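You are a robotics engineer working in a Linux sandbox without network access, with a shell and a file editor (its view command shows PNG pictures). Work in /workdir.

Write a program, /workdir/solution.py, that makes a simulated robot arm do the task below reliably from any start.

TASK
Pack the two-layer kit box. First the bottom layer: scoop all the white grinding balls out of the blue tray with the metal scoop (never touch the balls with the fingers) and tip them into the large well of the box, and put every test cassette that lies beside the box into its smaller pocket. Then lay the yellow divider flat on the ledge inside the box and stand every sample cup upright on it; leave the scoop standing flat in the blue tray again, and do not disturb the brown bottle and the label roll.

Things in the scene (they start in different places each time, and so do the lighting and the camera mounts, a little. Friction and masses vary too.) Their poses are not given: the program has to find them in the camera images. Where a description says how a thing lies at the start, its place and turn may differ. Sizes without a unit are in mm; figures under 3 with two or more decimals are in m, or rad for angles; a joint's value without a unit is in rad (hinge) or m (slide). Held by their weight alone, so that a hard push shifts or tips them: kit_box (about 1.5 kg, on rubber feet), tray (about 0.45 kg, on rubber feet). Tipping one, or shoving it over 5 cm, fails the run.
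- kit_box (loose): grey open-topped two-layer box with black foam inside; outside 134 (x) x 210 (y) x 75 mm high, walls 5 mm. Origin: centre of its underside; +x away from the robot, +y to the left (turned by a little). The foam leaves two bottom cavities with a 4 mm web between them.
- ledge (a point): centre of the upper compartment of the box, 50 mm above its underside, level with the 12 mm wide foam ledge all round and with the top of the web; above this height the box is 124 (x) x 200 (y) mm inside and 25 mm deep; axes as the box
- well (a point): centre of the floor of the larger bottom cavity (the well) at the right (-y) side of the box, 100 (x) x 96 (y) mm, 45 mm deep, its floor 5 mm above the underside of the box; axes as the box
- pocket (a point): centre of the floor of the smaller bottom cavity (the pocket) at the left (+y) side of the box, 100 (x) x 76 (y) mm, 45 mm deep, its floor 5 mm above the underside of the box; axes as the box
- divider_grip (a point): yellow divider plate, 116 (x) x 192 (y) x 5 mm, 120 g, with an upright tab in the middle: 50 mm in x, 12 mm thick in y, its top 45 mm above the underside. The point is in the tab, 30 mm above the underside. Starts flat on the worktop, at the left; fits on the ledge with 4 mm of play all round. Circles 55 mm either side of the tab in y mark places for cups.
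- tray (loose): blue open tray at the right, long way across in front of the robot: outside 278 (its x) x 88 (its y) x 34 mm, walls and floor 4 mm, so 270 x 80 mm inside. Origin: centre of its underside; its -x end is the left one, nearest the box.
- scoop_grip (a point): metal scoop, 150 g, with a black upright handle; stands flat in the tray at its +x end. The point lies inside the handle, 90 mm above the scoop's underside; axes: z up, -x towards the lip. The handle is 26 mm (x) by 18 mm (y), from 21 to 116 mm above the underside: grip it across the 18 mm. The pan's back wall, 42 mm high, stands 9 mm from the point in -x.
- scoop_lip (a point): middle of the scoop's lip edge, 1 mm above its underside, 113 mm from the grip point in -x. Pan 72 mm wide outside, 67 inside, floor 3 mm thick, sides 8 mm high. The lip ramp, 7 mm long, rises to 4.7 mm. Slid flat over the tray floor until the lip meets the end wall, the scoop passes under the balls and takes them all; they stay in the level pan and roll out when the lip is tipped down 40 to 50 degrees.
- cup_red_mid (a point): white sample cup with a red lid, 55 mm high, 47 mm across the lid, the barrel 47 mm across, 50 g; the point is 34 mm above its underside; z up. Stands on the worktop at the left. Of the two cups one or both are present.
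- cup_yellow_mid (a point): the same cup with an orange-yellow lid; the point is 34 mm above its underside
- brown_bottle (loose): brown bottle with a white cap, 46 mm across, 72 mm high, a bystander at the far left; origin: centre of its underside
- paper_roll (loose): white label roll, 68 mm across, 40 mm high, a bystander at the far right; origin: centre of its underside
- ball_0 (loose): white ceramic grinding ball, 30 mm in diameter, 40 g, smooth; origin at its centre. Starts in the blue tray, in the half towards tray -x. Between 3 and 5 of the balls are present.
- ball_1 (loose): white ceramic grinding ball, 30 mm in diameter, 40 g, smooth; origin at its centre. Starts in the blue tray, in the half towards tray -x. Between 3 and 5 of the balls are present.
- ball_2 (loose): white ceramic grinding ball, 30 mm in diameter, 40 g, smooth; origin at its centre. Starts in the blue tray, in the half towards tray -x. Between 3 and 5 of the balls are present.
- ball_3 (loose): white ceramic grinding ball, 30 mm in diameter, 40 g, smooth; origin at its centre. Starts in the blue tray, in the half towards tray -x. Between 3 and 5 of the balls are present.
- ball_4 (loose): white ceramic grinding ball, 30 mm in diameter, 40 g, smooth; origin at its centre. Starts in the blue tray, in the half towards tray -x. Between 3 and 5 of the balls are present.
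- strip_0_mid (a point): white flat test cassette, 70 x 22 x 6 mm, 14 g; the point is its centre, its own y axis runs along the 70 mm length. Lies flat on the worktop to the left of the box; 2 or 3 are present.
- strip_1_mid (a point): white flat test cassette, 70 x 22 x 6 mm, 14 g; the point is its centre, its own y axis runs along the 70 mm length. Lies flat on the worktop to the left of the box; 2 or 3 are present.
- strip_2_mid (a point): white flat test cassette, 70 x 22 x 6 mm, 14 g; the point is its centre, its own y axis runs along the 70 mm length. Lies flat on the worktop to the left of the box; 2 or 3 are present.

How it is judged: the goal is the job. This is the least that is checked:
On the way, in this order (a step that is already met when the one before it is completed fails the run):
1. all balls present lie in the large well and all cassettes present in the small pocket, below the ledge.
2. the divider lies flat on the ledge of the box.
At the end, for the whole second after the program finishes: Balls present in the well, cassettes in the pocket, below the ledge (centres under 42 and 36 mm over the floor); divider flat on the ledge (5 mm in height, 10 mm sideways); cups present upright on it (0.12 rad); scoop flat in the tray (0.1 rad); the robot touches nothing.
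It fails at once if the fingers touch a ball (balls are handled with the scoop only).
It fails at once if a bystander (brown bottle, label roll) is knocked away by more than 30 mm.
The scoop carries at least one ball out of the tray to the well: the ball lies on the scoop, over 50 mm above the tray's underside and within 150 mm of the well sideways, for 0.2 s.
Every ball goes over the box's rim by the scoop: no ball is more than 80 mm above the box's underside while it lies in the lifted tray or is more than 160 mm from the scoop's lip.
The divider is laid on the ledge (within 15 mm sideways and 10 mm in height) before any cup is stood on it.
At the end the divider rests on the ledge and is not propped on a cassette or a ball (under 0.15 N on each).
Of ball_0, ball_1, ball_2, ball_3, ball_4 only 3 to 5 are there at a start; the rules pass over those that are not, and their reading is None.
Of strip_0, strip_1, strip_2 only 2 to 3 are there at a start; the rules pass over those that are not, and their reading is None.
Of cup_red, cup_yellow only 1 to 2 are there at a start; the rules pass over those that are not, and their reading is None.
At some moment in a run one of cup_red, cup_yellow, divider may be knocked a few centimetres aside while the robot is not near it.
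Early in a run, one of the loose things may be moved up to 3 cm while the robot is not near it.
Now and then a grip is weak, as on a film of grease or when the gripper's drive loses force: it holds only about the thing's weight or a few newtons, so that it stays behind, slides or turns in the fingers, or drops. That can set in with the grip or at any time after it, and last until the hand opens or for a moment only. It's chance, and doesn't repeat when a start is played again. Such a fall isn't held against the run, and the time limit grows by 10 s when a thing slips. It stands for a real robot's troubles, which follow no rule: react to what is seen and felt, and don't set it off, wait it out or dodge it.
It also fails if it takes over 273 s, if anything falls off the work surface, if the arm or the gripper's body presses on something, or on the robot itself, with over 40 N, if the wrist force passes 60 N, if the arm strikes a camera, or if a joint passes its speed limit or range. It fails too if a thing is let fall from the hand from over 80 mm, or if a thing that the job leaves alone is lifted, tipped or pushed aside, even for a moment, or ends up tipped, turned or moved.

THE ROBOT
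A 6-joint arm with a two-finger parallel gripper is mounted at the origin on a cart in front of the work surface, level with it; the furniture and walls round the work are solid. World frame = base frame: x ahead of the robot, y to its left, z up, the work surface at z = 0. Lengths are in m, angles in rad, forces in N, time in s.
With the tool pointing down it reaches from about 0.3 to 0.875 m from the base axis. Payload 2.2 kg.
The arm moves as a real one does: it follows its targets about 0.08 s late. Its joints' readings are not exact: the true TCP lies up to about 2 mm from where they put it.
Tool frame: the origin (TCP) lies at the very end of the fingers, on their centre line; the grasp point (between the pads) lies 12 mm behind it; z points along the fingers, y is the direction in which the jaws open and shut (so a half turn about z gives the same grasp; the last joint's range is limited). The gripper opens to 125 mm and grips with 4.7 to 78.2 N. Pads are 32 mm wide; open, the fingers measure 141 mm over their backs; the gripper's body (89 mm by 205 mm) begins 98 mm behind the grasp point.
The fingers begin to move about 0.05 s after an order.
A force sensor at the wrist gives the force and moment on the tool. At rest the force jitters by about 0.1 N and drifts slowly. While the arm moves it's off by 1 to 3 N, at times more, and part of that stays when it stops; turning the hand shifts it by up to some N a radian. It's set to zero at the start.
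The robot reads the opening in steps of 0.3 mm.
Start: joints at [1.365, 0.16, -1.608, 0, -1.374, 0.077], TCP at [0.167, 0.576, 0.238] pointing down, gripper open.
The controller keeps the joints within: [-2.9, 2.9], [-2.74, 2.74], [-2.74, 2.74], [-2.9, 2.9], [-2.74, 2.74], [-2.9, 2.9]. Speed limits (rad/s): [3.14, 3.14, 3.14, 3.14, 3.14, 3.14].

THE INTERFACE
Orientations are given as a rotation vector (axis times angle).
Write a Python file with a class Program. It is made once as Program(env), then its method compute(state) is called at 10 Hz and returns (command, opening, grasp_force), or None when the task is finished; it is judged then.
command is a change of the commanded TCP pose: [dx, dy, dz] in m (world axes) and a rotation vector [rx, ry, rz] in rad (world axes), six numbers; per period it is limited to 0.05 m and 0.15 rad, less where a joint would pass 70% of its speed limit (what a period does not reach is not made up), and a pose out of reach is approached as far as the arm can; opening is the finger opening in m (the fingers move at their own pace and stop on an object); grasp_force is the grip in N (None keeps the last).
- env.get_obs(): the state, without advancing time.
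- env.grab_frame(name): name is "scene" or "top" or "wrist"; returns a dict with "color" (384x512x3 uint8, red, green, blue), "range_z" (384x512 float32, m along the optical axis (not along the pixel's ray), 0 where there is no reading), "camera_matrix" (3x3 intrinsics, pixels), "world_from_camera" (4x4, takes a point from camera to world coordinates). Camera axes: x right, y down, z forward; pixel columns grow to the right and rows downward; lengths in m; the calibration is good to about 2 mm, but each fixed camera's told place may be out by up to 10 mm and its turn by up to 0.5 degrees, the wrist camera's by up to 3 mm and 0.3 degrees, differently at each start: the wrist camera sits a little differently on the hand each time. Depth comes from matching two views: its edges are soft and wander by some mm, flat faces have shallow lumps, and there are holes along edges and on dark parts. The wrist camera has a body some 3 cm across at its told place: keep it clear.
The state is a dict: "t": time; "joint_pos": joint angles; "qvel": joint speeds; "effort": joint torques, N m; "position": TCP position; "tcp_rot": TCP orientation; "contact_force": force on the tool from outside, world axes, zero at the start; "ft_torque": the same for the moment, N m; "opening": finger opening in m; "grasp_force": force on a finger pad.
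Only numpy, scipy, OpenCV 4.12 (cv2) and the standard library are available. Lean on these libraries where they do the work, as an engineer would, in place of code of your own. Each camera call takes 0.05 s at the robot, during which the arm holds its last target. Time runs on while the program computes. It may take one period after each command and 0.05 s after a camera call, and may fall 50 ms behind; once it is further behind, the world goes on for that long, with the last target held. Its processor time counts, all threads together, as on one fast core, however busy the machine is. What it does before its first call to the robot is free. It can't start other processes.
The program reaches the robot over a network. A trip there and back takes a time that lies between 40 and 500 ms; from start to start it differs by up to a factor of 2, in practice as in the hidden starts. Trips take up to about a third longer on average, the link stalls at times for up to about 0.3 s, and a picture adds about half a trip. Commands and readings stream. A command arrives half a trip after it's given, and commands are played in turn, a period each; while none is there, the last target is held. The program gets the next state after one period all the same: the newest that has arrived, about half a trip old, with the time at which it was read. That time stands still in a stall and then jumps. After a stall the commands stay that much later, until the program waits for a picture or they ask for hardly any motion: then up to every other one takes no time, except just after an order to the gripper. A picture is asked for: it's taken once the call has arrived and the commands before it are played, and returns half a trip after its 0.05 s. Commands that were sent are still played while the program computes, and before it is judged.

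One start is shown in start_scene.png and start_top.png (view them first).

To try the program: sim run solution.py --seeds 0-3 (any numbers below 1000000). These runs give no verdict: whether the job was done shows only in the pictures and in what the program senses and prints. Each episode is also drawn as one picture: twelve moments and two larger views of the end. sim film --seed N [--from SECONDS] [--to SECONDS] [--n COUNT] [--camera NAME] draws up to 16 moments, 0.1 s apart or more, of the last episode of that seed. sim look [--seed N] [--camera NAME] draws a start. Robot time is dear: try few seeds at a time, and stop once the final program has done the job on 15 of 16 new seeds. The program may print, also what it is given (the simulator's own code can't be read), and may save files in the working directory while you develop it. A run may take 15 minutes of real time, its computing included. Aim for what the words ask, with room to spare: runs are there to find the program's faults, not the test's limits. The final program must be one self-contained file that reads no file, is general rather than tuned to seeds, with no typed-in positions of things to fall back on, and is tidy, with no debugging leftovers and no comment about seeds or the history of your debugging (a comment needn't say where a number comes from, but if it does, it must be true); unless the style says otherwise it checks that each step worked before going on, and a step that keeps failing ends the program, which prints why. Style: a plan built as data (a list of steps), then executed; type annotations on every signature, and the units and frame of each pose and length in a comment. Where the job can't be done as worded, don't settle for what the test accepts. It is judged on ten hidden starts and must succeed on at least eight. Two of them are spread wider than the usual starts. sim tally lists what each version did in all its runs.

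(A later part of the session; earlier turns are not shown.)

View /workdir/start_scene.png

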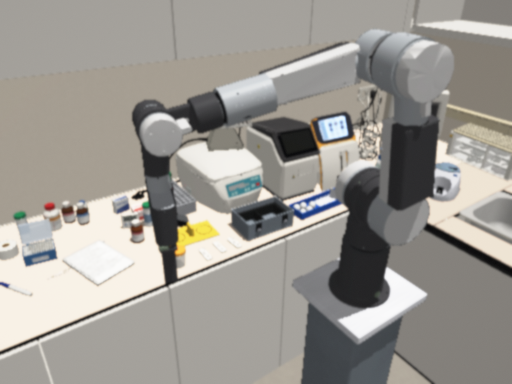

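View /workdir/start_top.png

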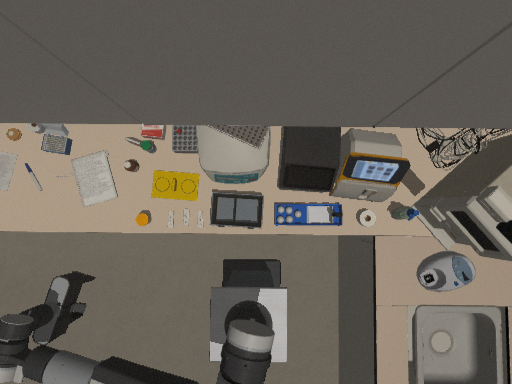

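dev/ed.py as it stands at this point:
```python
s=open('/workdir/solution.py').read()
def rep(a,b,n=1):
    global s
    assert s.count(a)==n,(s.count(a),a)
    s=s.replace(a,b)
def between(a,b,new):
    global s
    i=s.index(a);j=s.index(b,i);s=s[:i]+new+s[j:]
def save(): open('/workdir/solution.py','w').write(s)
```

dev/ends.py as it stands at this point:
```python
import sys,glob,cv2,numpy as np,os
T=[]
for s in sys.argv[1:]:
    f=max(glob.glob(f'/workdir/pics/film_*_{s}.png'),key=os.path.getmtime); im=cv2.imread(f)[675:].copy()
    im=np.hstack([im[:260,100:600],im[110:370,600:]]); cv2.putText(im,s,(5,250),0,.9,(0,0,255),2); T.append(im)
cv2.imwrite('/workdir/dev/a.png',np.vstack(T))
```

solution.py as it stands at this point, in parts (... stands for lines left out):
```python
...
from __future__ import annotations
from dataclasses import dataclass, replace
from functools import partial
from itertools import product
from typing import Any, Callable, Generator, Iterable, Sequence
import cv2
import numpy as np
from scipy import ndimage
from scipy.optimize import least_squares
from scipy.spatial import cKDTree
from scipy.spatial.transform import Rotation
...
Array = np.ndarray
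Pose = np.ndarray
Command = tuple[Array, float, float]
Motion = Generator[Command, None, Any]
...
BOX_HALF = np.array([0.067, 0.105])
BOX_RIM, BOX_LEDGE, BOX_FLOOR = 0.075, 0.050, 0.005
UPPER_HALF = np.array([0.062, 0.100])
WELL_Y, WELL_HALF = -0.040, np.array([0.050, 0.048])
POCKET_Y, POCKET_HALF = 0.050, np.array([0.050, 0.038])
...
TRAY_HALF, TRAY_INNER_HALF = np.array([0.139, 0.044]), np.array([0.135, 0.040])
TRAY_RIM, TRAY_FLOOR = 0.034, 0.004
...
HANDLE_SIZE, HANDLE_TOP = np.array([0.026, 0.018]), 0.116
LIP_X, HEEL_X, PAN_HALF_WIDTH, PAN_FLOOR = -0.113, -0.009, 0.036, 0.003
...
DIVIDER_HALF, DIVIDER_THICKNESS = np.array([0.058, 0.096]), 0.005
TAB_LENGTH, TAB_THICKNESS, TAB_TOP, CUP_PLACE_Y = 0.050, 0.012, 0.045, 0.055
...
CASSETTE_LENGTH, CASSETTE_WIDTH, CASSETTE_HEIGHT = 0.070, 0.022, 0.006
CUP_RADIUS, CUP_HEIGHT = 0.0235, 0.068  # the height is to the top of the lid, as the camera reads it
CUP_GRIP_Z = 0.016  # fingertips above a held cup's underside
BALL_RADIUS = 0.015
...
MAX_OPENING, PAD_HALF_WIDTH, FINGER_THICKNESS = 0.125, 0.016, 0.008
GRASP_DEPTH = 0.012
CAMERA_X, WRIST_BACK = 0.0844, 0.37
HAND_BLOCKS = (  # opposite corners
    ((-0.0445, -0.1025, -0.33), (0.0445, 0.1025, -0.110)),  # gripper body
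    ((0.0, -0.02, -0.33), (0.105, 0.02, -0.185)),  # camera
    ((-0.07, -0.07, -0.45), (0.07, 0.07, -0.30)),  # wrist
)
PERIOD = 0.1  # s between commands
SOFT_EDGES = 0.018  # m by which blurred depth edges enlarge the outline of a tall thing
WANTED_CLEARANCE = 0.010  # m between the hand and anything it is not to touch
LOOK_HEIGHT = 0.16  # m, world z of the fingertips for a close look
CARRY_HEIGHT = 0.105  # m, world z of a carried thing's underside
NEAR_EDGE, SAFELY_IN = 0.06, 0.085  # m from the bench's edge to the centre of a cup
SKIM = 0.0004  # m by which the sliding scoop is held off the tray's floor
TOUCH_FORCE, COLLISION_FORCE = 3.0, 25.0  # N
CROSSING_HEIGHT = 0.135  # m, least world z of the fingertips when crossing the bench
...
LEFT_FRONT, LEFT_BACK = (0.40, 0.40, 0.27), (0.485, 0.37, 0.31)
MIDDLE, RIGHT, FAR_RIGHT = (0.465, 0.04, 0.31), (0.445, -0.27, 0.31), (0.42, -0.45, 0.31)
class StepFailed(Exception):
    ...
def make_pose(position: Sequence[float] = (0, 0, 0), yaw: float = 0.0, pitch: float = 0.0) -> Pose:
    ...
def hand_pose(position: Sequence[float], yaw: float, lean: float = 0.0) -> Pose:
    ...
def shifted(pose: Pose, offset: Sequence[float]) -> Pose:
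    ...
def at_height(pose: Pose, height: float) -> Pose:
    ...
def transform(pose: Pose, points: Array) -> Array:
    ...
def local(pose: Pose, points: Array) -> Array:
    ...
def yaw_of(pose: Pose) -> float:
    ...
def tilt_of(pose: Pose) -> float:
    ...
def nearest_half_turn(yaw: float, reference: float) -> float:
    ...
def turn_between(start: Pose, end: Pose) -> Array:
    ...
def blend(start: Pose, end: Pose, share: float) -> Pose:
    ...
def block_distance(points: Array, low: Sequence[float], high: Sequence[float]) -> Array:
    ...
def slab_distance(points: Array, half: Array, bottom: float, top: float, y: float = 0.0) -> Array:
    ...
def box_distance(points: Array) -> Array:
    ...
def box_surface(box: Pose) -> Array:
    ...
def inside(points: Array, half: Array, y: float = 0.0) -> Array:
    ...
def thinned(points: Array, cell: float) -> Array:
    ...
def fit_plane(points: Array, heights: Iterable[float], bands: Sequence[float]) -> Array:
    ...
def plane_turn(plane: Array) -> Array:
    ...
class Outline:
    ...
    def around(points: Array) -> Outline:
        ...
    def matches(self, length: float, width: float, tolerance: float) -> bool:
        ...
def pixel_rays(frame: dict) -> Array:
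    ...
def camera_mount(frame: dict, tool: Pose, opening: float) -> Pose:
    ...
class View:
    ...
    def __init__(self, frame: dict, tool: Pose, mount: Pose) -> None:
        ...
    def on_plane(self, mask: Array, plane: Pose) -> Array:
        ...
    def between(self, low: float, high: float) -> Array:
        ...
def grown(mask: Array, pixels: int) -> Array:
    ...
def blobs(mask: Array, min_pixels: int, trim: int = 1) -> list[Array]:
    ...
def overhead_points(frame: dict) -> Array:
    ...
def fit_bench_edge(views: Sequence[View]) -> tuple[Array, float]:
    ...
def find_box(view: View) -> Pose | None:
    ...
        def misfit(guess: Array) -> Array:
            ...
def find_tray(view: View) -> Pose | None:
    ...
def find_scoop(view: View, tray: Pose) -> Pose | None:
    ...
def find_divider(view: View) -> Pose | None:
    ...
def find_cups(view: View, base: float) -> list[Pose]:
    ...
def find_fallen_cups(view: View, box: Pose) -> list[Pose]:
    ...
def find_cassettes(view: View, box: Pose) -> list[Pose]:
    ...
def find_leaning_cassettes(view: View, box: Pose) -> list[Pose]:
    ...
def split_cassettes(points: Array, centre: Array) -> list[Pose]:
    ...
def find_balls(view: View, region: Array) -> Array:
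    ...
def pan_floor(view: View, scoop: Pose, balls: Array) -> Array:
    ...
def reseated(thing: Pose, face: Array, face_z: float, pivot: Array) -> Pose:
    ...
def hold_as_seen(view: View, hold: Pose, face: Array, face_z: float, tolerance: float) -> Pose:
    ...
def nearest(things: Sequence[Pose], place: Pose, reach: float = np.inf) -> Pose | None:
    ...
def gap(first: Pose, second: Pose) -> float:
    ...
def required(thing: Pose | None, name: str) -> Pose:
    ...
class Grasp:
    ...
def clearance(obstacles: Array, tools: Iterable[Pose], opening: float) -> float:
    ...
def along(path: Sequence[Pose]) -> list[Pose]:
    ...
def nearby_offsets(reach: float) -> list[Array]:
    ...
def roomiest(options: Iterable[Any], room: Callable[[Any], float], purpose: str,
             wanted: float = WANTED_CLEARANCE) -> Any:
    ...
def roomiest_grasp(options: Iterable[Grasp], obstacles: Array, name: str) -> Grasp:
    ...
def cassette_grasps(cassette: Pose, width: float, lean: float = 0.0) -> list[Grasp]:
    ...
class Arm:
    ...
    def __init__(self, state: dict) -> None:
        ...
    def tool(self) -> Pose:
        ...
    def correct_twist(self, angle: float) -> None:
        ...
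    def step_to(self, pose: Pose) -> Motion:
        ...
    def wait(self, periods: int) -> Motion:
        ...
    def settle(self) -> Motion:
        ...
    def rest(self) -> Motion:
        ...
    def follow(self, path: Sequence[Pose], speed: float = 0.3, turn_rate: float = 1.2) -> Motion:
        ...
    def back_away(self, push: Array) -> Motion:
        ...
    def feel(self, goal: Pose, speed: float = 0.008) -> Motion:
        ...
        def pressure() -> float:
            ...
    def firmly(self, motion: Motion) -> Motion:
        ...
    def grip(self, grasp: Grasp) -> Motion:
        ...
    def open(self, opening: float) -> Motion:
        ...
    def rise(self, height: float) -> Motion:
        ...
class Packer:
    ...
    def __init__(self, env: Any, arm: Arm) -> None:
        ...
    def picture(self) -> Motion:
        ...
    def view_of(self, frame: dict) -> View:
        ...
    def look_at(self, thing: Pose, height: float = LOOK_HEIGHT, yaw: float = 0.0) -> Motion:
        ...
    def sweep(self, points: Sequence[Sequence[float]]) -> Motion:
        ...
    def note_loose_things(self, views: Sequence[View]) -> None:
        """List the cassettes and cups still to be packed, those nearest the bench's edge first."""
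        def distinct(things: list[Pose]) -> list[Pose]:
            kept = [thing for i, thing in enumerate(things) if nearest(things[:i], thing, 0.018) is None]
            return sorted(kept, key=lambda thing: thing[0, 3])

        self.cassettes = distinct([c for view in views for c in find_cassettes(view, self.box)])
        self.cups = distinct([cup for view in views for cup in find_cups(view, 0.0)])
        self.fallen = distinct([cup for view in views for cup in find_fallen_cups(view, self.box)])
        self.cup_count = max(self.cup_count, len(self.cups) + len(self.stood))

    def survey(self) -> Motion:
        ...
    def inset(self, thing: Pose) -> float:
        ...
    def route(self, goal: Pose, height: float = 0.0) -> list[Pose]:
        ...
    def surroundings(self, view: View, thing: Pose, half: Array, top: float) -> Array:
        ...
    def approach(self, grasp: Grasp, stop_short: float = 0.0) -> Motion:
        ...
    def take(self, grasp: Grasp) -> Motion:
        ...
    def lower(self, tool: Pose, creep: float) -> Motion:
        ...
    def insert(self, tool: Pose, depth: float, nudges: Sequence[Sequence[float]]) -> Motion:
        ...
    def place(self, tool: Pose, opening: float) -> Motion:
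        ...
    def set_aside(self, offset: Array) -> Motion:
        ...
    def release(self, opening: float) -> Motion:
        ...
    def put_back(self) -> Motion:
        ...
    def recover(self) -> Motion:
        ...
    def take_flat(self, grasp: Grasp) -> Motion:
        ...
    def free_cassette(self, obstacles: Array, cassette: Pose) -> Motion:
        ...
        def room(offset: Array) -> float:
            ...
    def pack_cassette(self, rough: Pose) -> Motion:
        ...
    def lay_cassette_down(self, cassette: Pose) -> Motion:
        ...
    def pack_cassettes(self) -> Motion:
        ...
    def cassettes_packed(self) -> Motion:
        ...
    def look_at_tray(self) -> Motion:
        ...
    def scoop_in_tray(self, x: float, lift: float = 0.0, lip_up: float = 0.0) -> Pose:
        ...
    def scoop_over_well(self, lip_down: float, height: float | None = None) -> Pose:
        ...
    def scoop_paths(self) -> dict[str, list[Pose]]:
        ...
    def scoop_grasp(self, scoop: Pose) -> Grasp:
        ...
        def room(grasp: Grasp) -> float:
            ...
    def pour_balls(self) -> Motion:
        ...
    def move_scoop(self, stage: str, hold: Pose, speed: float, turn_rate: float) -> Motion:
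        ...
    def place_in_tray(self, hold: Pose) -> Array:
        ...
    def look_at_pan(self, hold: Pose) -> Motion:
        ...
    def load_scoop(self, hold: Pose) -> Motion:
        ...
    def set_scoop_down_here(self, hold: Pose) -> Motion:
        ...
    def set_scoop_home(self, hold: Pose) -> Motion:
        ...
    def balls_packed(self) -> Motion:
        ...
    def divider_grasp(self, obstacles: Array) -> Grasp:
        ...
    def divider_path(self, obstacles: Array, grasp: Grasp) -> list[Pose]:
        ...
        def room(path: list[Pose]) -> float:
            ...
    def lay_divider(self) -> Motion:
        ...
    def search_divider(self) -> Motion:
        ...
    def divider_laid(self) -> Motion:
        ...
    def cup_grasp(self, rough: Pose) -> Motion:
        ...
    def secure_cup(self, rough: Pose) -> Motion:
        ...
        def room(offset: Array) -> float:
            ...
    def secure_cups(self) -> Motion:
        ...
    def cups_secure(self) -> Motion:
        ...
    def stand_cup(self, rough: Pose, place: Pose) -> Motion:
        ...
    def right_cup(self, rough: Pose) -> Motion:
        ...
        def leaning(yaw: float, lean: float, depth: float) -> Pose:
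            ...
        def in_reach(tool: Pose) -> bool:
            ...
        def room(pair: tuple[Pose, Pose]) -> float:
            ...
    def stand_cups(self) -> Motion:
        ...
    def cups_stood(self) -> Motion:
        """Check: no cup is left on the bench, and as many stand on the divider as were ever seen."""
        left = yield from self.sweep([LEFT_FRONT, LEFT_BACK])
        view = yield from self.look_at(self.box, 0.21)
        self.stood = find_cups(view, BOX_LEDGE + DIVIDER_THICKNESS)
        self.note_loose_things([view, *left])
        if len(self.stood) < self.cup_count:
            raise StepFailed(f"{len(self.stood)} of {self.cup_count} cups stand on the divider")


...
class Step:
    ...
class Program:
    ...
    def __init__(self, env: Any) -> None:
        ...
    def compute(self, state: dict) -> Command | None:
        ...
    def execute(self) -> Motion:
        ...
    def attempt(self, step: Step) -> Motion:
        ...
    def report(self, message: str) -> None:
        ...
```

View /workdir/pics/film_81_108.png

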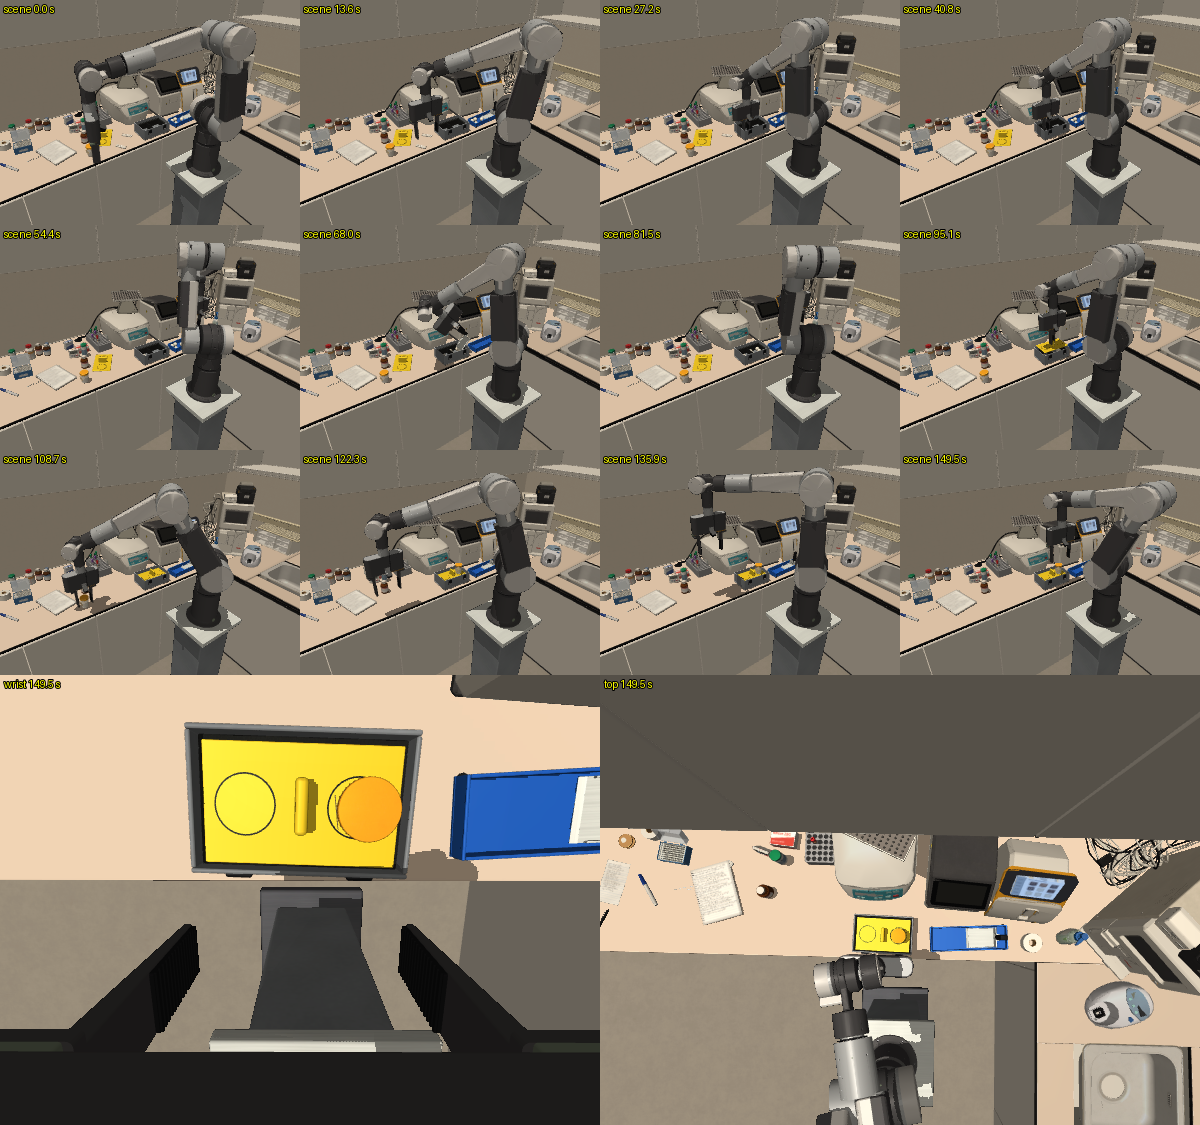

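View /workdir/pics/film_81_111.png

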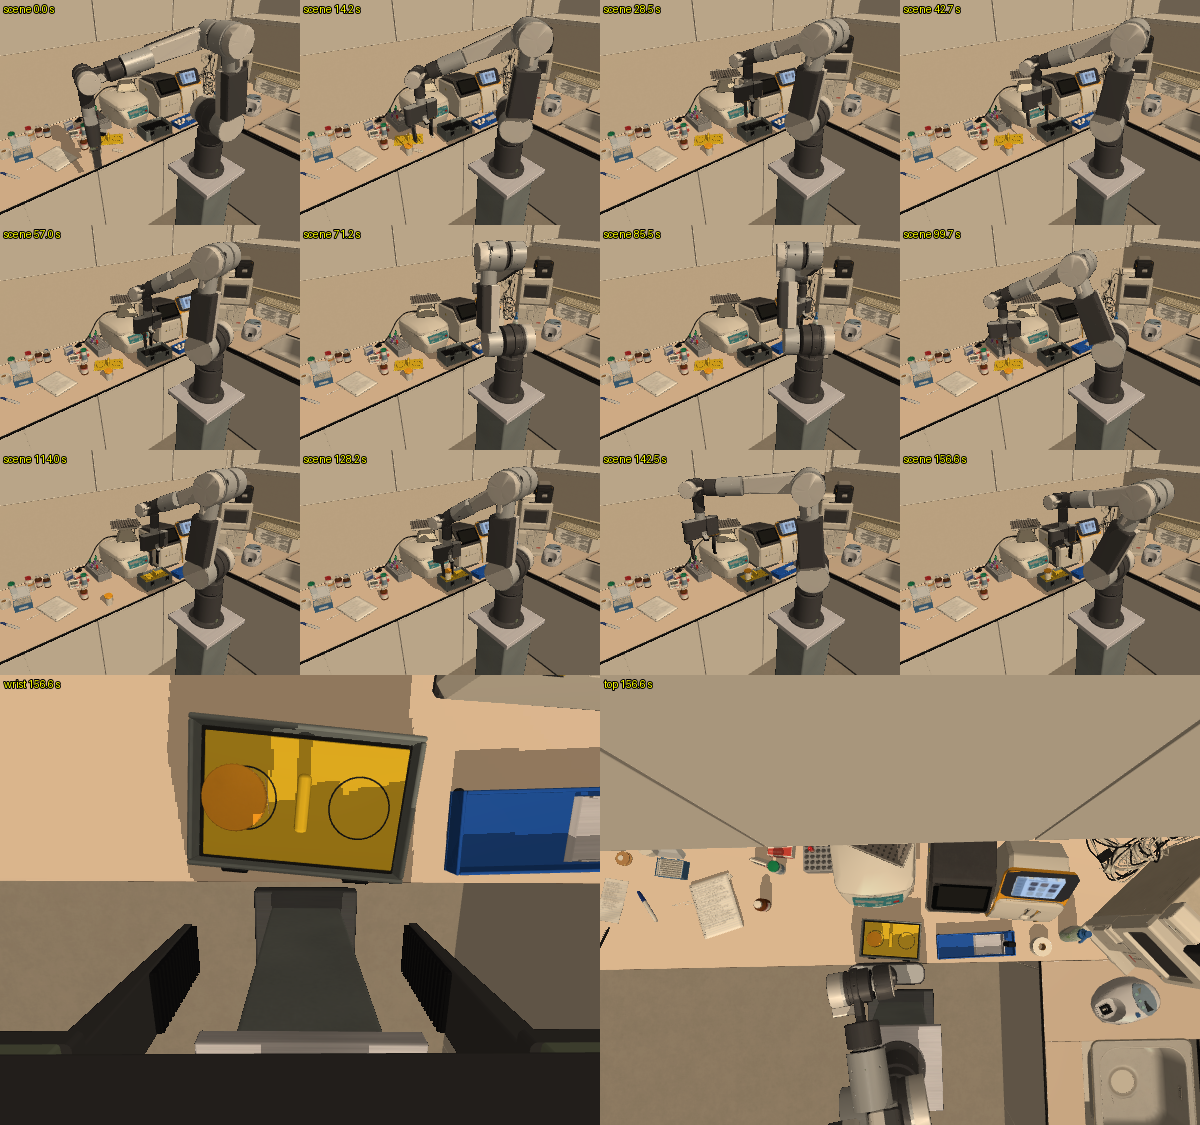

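```bash
cd /workdir/dev; python3 - <<'E'
from ed import *
rep('''        self.cups = distinct([cup for view in views for cup in find_cups(view, 0.0)])
''','''        sightings = [find_cups(view, 0.0) for view in views]
        self.cups = distinct([cup for cups in sightings for cup in cups])
''')
rep('''        self.cup_count = max(self.cup_count, len(self.cups) + len(self.stood))
''','''        # Counted within one view, as a cup that is knocked between two views shows in two places.
        self.cup_count = max(self.cup_count, max(map(len, sightings)) + len(self.stood))
''')
rep('''        if len(self.stood) < self.cup_count:
            raise''','''        if self.cups or self.fallen:
            raise StepFailed("not every cup stands on the divider")
        if len(self.stood) < self.cup_count:
            raise''')
save()
E
cd ..; sim run solution.py --seeds 200-203
```

```bash
cd /workdir; sim run solution.py --seeds 204-207; python3 dev/ends.py 200 201 202 203 204 205 206 207
```

View /workdir/dev/a.png

```text
seed 200: ran (140.07 s, 1.81 s of it while the program computed)
  peaks (forces smoothed over 0.04 s; joint_speed as a share of its limit): {'wrist_N': 21.2, 'joint_speed': 0.46}
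  printed:
       7.0 s  done: survey the bench
      11.8 s  done: move cups in from the edge
      40.4 s  put the cassettes into the pocket: the grip has gone weak
      45.0 s  put the cassettes into the pocket: not every cassette lies down in the pocket
      65.6 s  done: put the cassettes into the pocket
      99.8 s  done: scoop the balls into the well
     118.9 s  done: lay the divider on the ledge
     138.4 s  done: stand the cups on the divider
seed 201: ran (145.15 s, 1.58 s of it while the program computed)
  peaks (forces smoothed over 0.04 s; joint_speed as a share of its limit): {'wrist_N': 18.31, 'joint_speed': 0.41}
  printed:
       7.7 s  done: survey the bench
      12.4 s  done: move cups in from the edge
      53.1 s  done: put the cassettes into the pocket
      88.3 s  done: scoop the balls into the well
     107.6 s  done: lay the divider on the ledge
     143.4 s  done: stand the cups on the divider
seed 202: ran (144.51 s, 1.35 s of it while the program computed)
  peaks (forces smoothed over 0.04 s; joint_speed as a share of its limit): {'wrist_N': 17.46, 'joint_speed': 0.41}
  printed:
       7.4 s  done: survey the bench
      24.8 s  done: move cups in from the edge
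      66.7 s  done: put the cassettes into the pocket
     101.8 s  done: scoop the balls into the well
     121.5 s  done: lay the divider on the ledge
     142.8 s  done: stand the cups on the divider
seed 203: ran (128.79 s, 1.51 s of it while the program computed)
  peaks (forces smoothed over 0.04 s; joint_speed as a share of its limit): {'wrist_N': 16.65, 'joint_speed': 0.43}
  printed:
       7.2 s  done: survey the bench
      12.1 s  done: move cups in from the edge
      51.8 s  done: put the cassettes into the pocket
      85.7 s  done: scoop the balls into the well
     107.0 s  done: lay the divider on the ledge
     127.1 s  done: stand the cups on the divider
seed 200 drawn, picture: /workdir/pics/film_85_200.png
seed 201 drawn, picture: /workdir/pics/film_85_201.png
seed 202 drawn, picture: /workdir/pics/film_85_202.png
seed 203 drawn, picture: /workdir/pics/film_85_203.png
4 run
```

```text
seed 204: ran (143.0 s, 1.41 s of it while the program computed)
  peaks (forces smoothed over 0.04 s; joint_speed as a share of its limit): {'wrist_N': 19.19, 'joint_speed': 0.46}
  printed:
       7.1 s  done: survey the bench
      11.9 s  done: move cups in from the edge
      67.4 s  done: put the cassettes into the pocket
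     102.4 s  done: scoop the balls into the well
     121.7 s  done: lay the divider on the ledge
     141.3 s  done: stand the cups on the divider
seed 205: ran (206.87 s, 2.35 s of it while the program computed)
  peaks (forces smoothed over 0.04 s; joint_speed as a share of its limit): {'wrist_N': 20.23, 'joint_speed': 0.43}
  printed:
       7.3 s  done: survey the bench
      24.9 s  done: move cups in from the edge
      80.2 s  put the cassettes into the pocket: not every cassette lies down in the pocket
     116.2 s  done: put the cassettes into the pocket
     149.9 s  done: scoop the balls into the well
     170.9 s  done: lay the divider on the ledge
     205.2 s  done: stand the cups on the divider
seed 206: ran (159.56 s, 1.48 s of it while the program computed)
  peaks (forces smoothed over 0.04 s; joint_speed as a share of its limit): {'wrist_N': 22.41, 'joint_speed': 0.39}
  printed:
       7.4 s  done: survey the bench
      12.3 s  done: move cups in from the edge
      67.7 s  done: put the cassettes into the pocket
     102.3 s  done: scoop the balls into the well
     121.8 s  done: lay the divider on the ledge
     157.8 s  done: stand the cups on the divider
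seed 207: ran (141.0 s, 1.36 s of it while the program computed)
  peaks (forces smoothed over 0.04 s; joint_speed as a share of its limit): {'wrist_N': 15.01, 'joint_speed': 0.46}
  printed:
       7.2 s  done: survey the bench
      11.9 s  done: move cups in from the edge
      53.2 s  done: put the cassettes into the pocket
      87.0 s  done: scoop the balls into the well
     105.3 s  done: lay the divider on the ledge
     139.3 s  done: stand the cups on the divider
seed 204 drawn, picture: /workdir/pics/film_89_204.png
seed 205 drawn, picture: /workdir/pics/film_89_205.png
seed 206 drawn, picture: /workdir/pics/film_89_206.png
seed 207 drawn, picture: /workdir/pics/film_89_207.png
4 run
```

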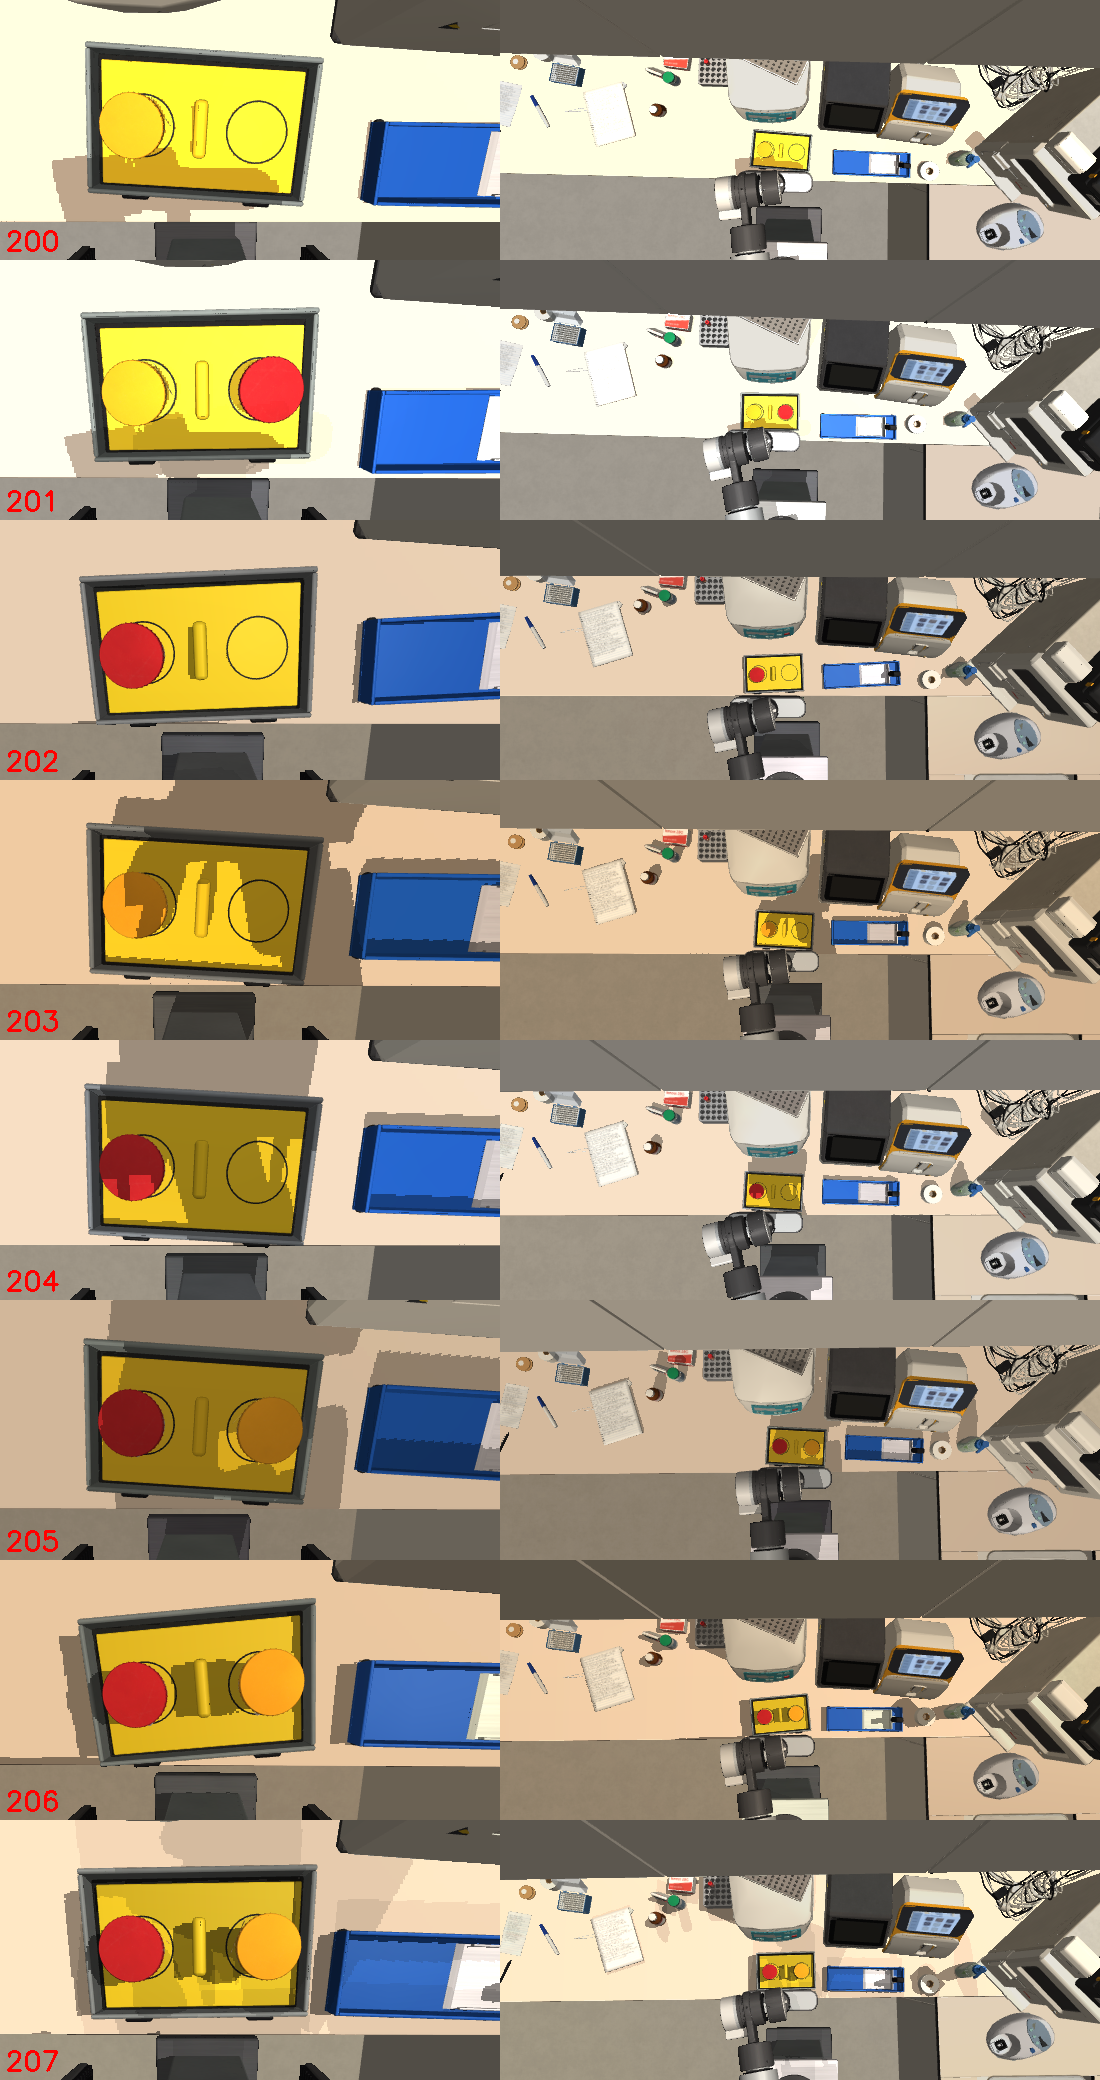

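```bash
cd /workdir; sim film --seed 205 --from 24 --to 114 --n 16 --camera wrist
```

```bash
cd /workdir; sim run solution.py --seeds 208-211
```

```text
picture: /workdir/pics/part_9_205.png
```

```text
seed 208: ran (143.44 s, 1.41 s of it while the program computed)
  peaks (forces smoothed over 0.04 s; joint_speed as a share of its limit): {'wrist_N': 18.03, 'joint_speed': 0.36}
  printed:
       7.0 s  done: survey the bench
      12.1 s  done: move cups in from the edge
      52.8 s  done: put the cassettes into the pocket
      87.0 s  done: scoop the balls into the well
     107.0 s  done: lay the divider on the ledge
     141.8 s  done: stand the cups on the divider
seed 209: ran (158.22 s, 1.68 s of it while the program computed)
  peaks (forces smoothed over 0.04 s; joint_speed as a share of its limit): {'wrist_N': 18.69, 'joint_speed': 0.49}
  printed:
       7.5 s  done: survey the bench
      26.4 s  done: move cups in from the edge
      66.6 s  done: put the cassettes into the pocket
     101.1 s  done: scoop the balls into the well
     120.5 s  done: lay the divider on the ledge
     156.5 s  done: stand the cups on the divider
seed 210: ran (146.18 s, 1.48 s of it while the program computed)
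  peaks (forces smoothed over 0.04 s; joint_speed as a share of its limit): {'wrist_N': 18.64, 'joint_speed': 0.44}
  printed:
       7.5 s  done: survey the bench
      12.4 s  done: move cups in from the edge
      68.9 s  done: put the cassettes into the pocket
     104.2 s  done: scoop the balls into the well
     123.8 s  done: lay the divider on the ledge
     144.5 s  done: stand the cups on the divider
seed 211: ran (157.28 s, 1.83 s of it while the program computed)
  peaks (forces smoothed over 0.04 s; joint_speed as a share of its limit): {'wrist_N': 20.86, 'joint_speed': 0.48}
  printed:
       7.4 s  done: survey the bench
      12.2 s  done: move cups in from the edge
      39.7 s  put the cassettes into the pocket: the grip has gone weak
      44.4 s  put the cassettes into the pocket: not every cassette lies down in the pocket
      65.7 s  done: put the cassettes into the pocket
     101.2 s  done: scoop the balls into the well
     120.6 s  done: lay the divider on the ledge
     155.6 s  done: stand the cups on the divider
seed 208 drawn, picture: /workdir/pics/film_93_208.png
seed 209 drawn, picture: /workdir/pics/film_93_209.png
seed 210 drawn, picture: /workdir/pics/film_93_210.png
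seed 211 drawn, picture: /workdir/pics/film_93_211.png
4 run
```

View /workdir/pics/part_9_205.png

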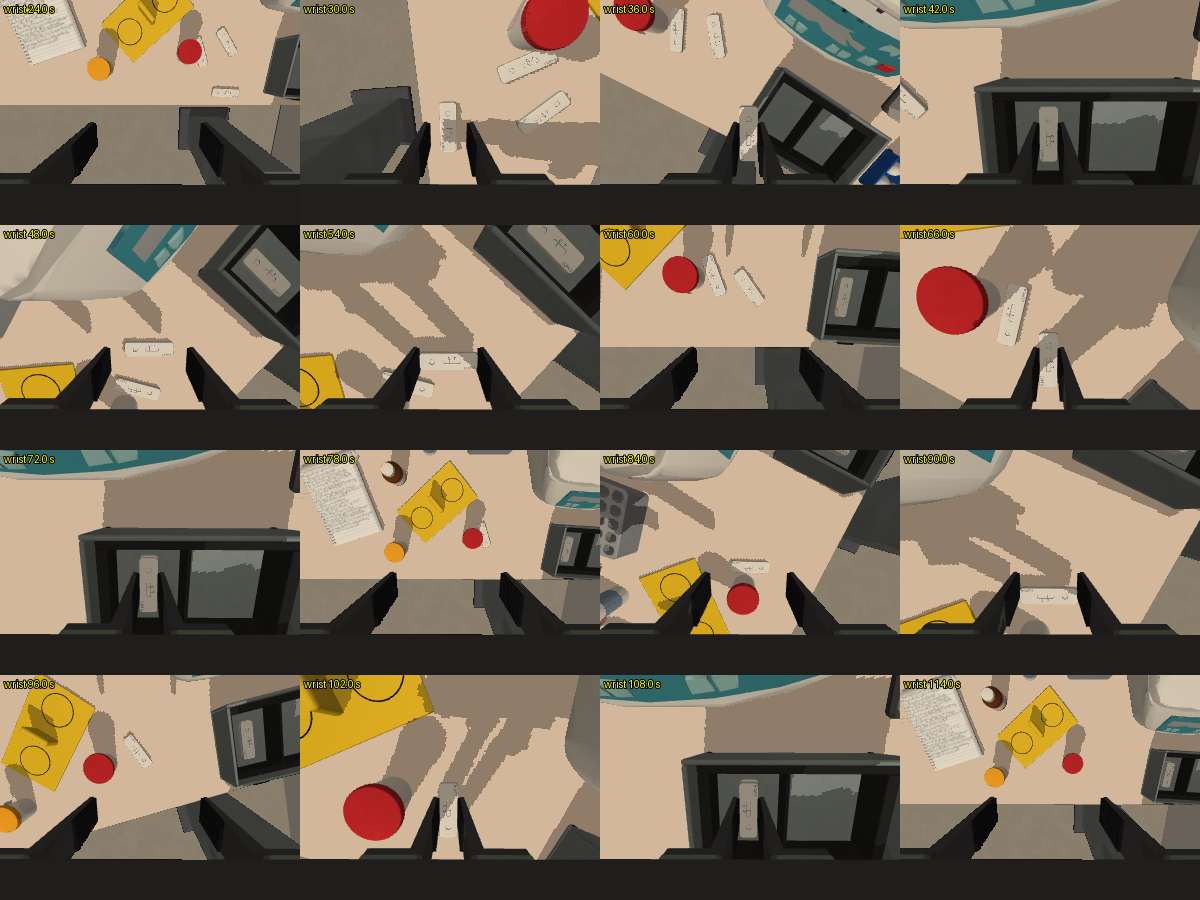

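```bash
cd /workdir; sim run solution.py --seeds 212-215; python3 dev/ends.py 208 209 210 211 212 213 214 215; sim tally | tail -30
```

View /workdir/dev/a.png

```text
seed 212: ran (133.49 s, 1.46 s of it while the program computed)
  peaks (forces smoothed over 0.04 s; joint_speed as a share of its limit): {'wrist_N': 17.71, 'joint_speed': 0.47}
  printed:
       7.2 s  done: survey the bench
      12.0 s  done: move cups in from the edge
      53.8 s  done: put the cassettes into the pocket
      90.6 s  done: scoop the balls into the well
     111.5 s  done: lay the divider on the ledge
     131.8 s  done: stand the cups on the divider
seed 213: ran (201.07 s, 2.33 s of it while the program computed)
  peaks (forces smoothed over 0.04 s; joint_speed as a share of its limit): {'wrist_N': 18.3, 'joint_speed': 0.43}
  printed:
       7.2 s  done: survey the bench
      35.8 s  done: move cups in from the edge
     111.5 s  done: put the cassettes into the pocket
     145.0 s  done: scoop the balls into the well
     165.0 s  done: lay the divider on the ledge
     199.4 s  done: stand the cups on the divider
seed 214: ran (140.06 s, 1.32 s of it while the program computed)
  peaks (forces smoothed over 0.04 s; joint_speed as a share of its limit): {'wrist_N': 20.1, 'joint_speed': 0.43}
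  printed:
       7.0 s  done: survey the bench
      11.7 s  done: move cups in from the edge
      65.7 s  done: put the cassettes into the pocket
      99.2 s  done: scoop the balls into the well
     117.6 s  done: lay the divider on the ledge
     138.4 s  done: stand the cups on the divider
seed 215: ran (158.58 s, 1.5 s of it while the program computed)
  peaks (forces smoothed over 0.04 s; joint_speed as a share of its limit): {'wrist_N': 19.7, 'joint_speed': 0.47}
  printed:
       7.1 s  done: survey the bench
      11.9 s  done: move cups in from the edge
      69.4 s  done: put the cassettes into the pocket
     103.6 s  done: scoop the balls into the well
     122.0 s  done: lay the divider on the ledge
     156.9 s  done: stand the cups on the divider
seed 212 drawn, picture: /workdir/pics/film_97_212.png
seed 213 drawn, picture: /workdir/pics/film_97_213.png
seed 214 drawn, picture: /workdir/pics/film_97_214.png
seed 215 drawn, picture: /workdir/pics/film_97_215.png
4 run
versions 1-4: 10 runs
version 5, dev/dbg.py: 1 runs, on seeds 4; peak wrist force 26 N, highest fall 47 mm, largest shift of a thing to be left alone 0 mm
version 6, dev/dbg.py: 10 runs, on seeds 6-15; peak wrist force 48 N, highest fall 867 mm, largest shift of a thing to be left alone 0 mm
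version 7, dev/dbg.py: 12 runs, on seeds 0-3,5,10,15-19; peak wrist force 25 N, highest fall 58 mm, largest shift of a thing to be left alone 0 mm
version 8, dev/dbg.py: 16 runs, on seeds 0,19-32; peak wrist force 22 N, highest fall 59 mm, largest shift of a thing to be left alone 0 mm
version 9, dev/inj.py: 8 runs, on seeds 26-30; peak wrist force 63 N, highest fall 106 mm, largest shift of a thing to be left alone 0 mm
version 10, dev/inj2.py: 6 runs, on seeds 28-29,33-36; peak wrist force 22 N, highest fall 896 mm, largest shift of a thing to be left alone 0 mm
version 11, dev/dbg.py: 2 runs, on seeds 7,33; peak wrist force 19 N, highest fall 57 mm, largest shift of a thing to be left alone 0 mm
version 12, dev/lean.py: 2 runs, on seeds 40-41; peak wrist force 17 N, highest fall 10 mm, largest shift of a thing to be left alone 0 mm
version 13, dev/lean.py: 1 runs, on seeds 40; peak wrist force 14 N, highest fall 5 mm, largest shift of a thing to be left alone 0 mm
version 14, dev/lean.py: 1 runs, on seeds 40; peak wrist force 20 N, highest fall 12 mm, largest shift of a thing to be left alone 0 mm
version 15, solution.py: 12 runs, on seeds 100-111; peak wrist force 24 N, highest fall 59 mm, largest shift of a thing to be left alone 0 mm
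version 16, solution.py as it stands: 16 runs, on seeds 200-215; peak wrist force 22 N, highest fall 57 mm, largest shift of a thing to be left alone 1 mm
```

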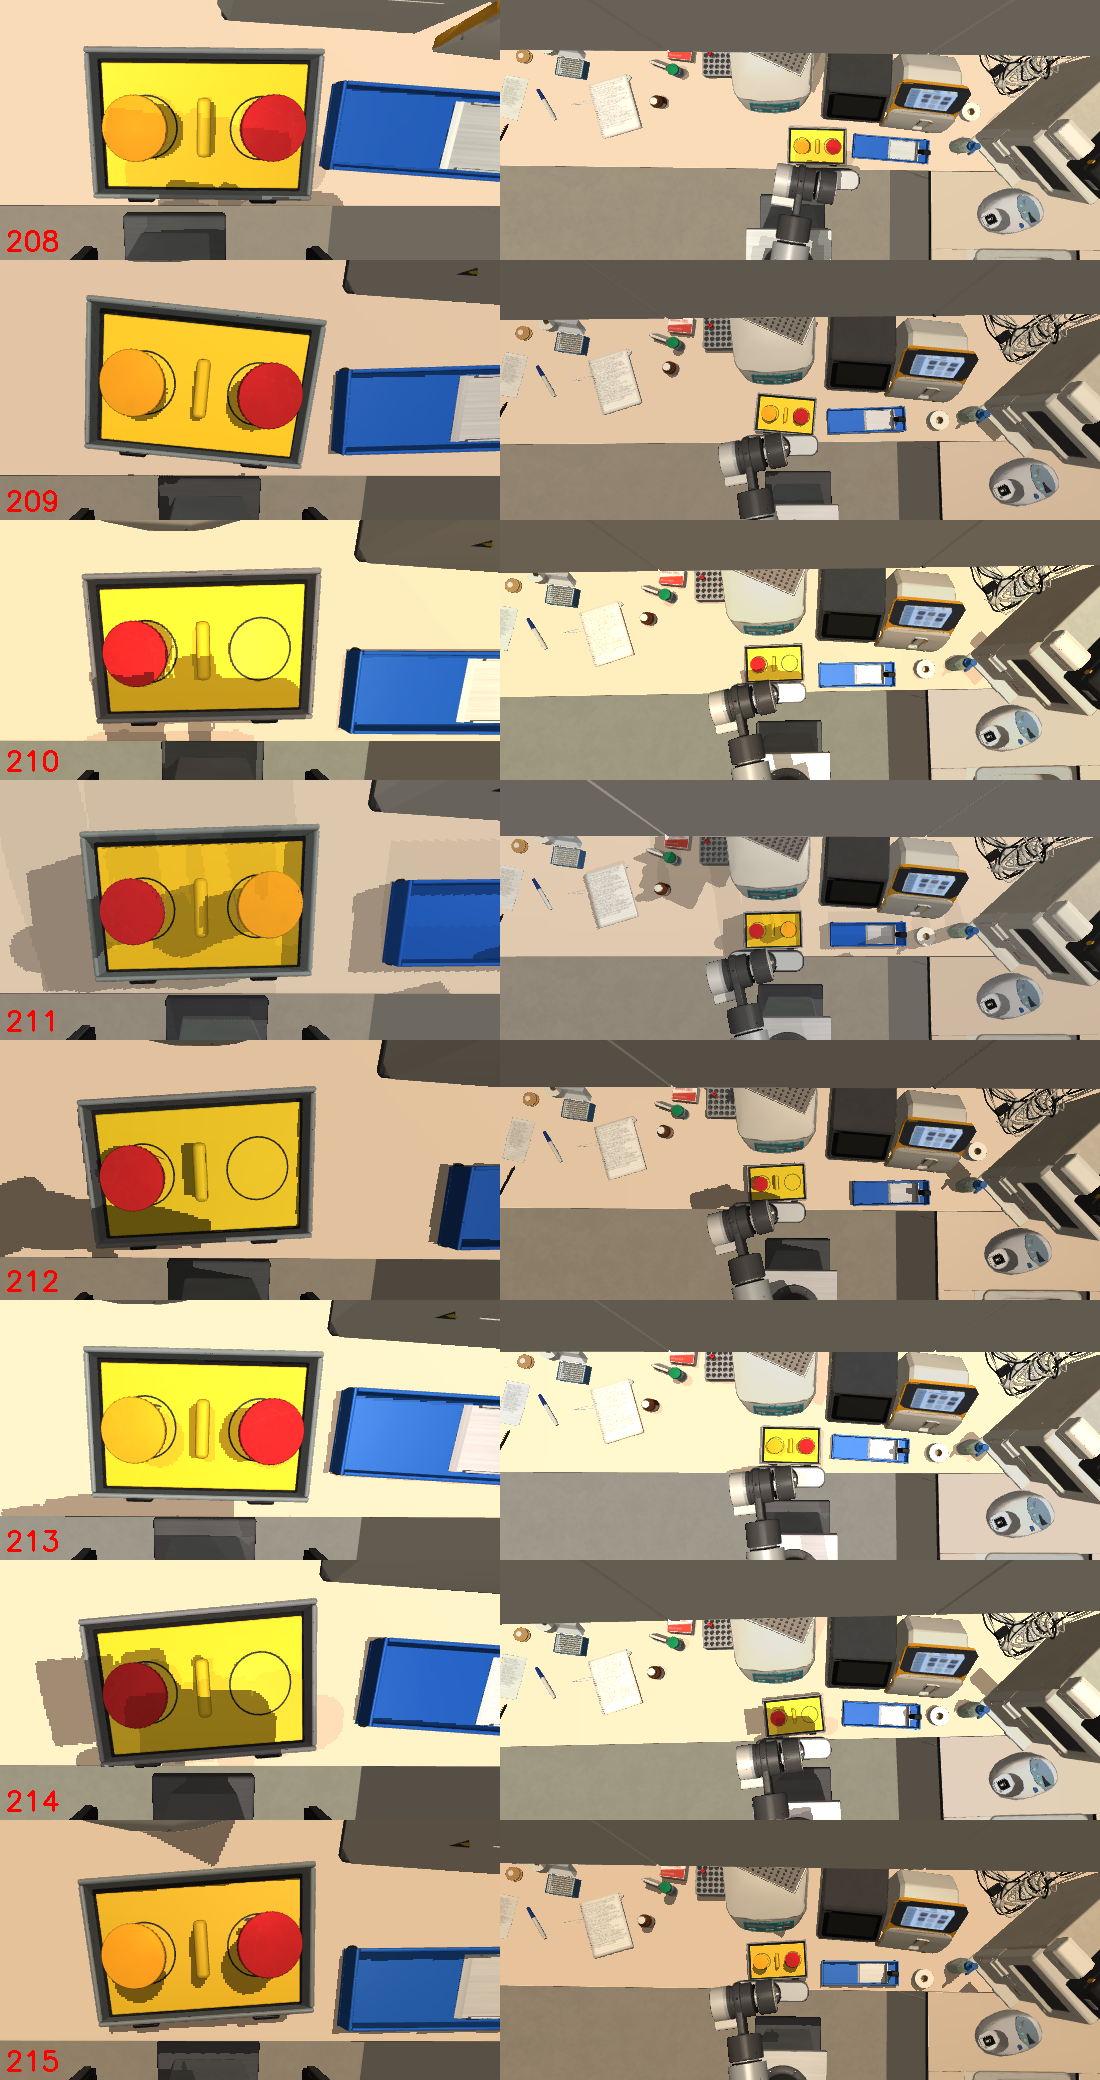

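```bash
cd /workdir; sim tally --help 2>&1 | head -20; rm -rf dev/d/*; python3 -m py_compile solution.py && grep -nE "^(import|from) " solution.py; wc -l solution.py
```

```text
usage: sim tally [-h] [program]

positional arguments:
  program

options:
  -h, --help  show this help message and exit
7:from __future__ import annotations
9:from dataclasses import dataclass, replace
10:from functools import partial
11:from itertools import product
12:from typing import Any, Callable, Generator, Iterable, Sequence
14:import cv2
15:import numpy as np
16:from scipy import ndimage
17:from scipy.optimize import least_squares
18:from scipy.spatial import cKDTree
19:from scipy.spatial.transform import Rotation
1529 solution.py
```

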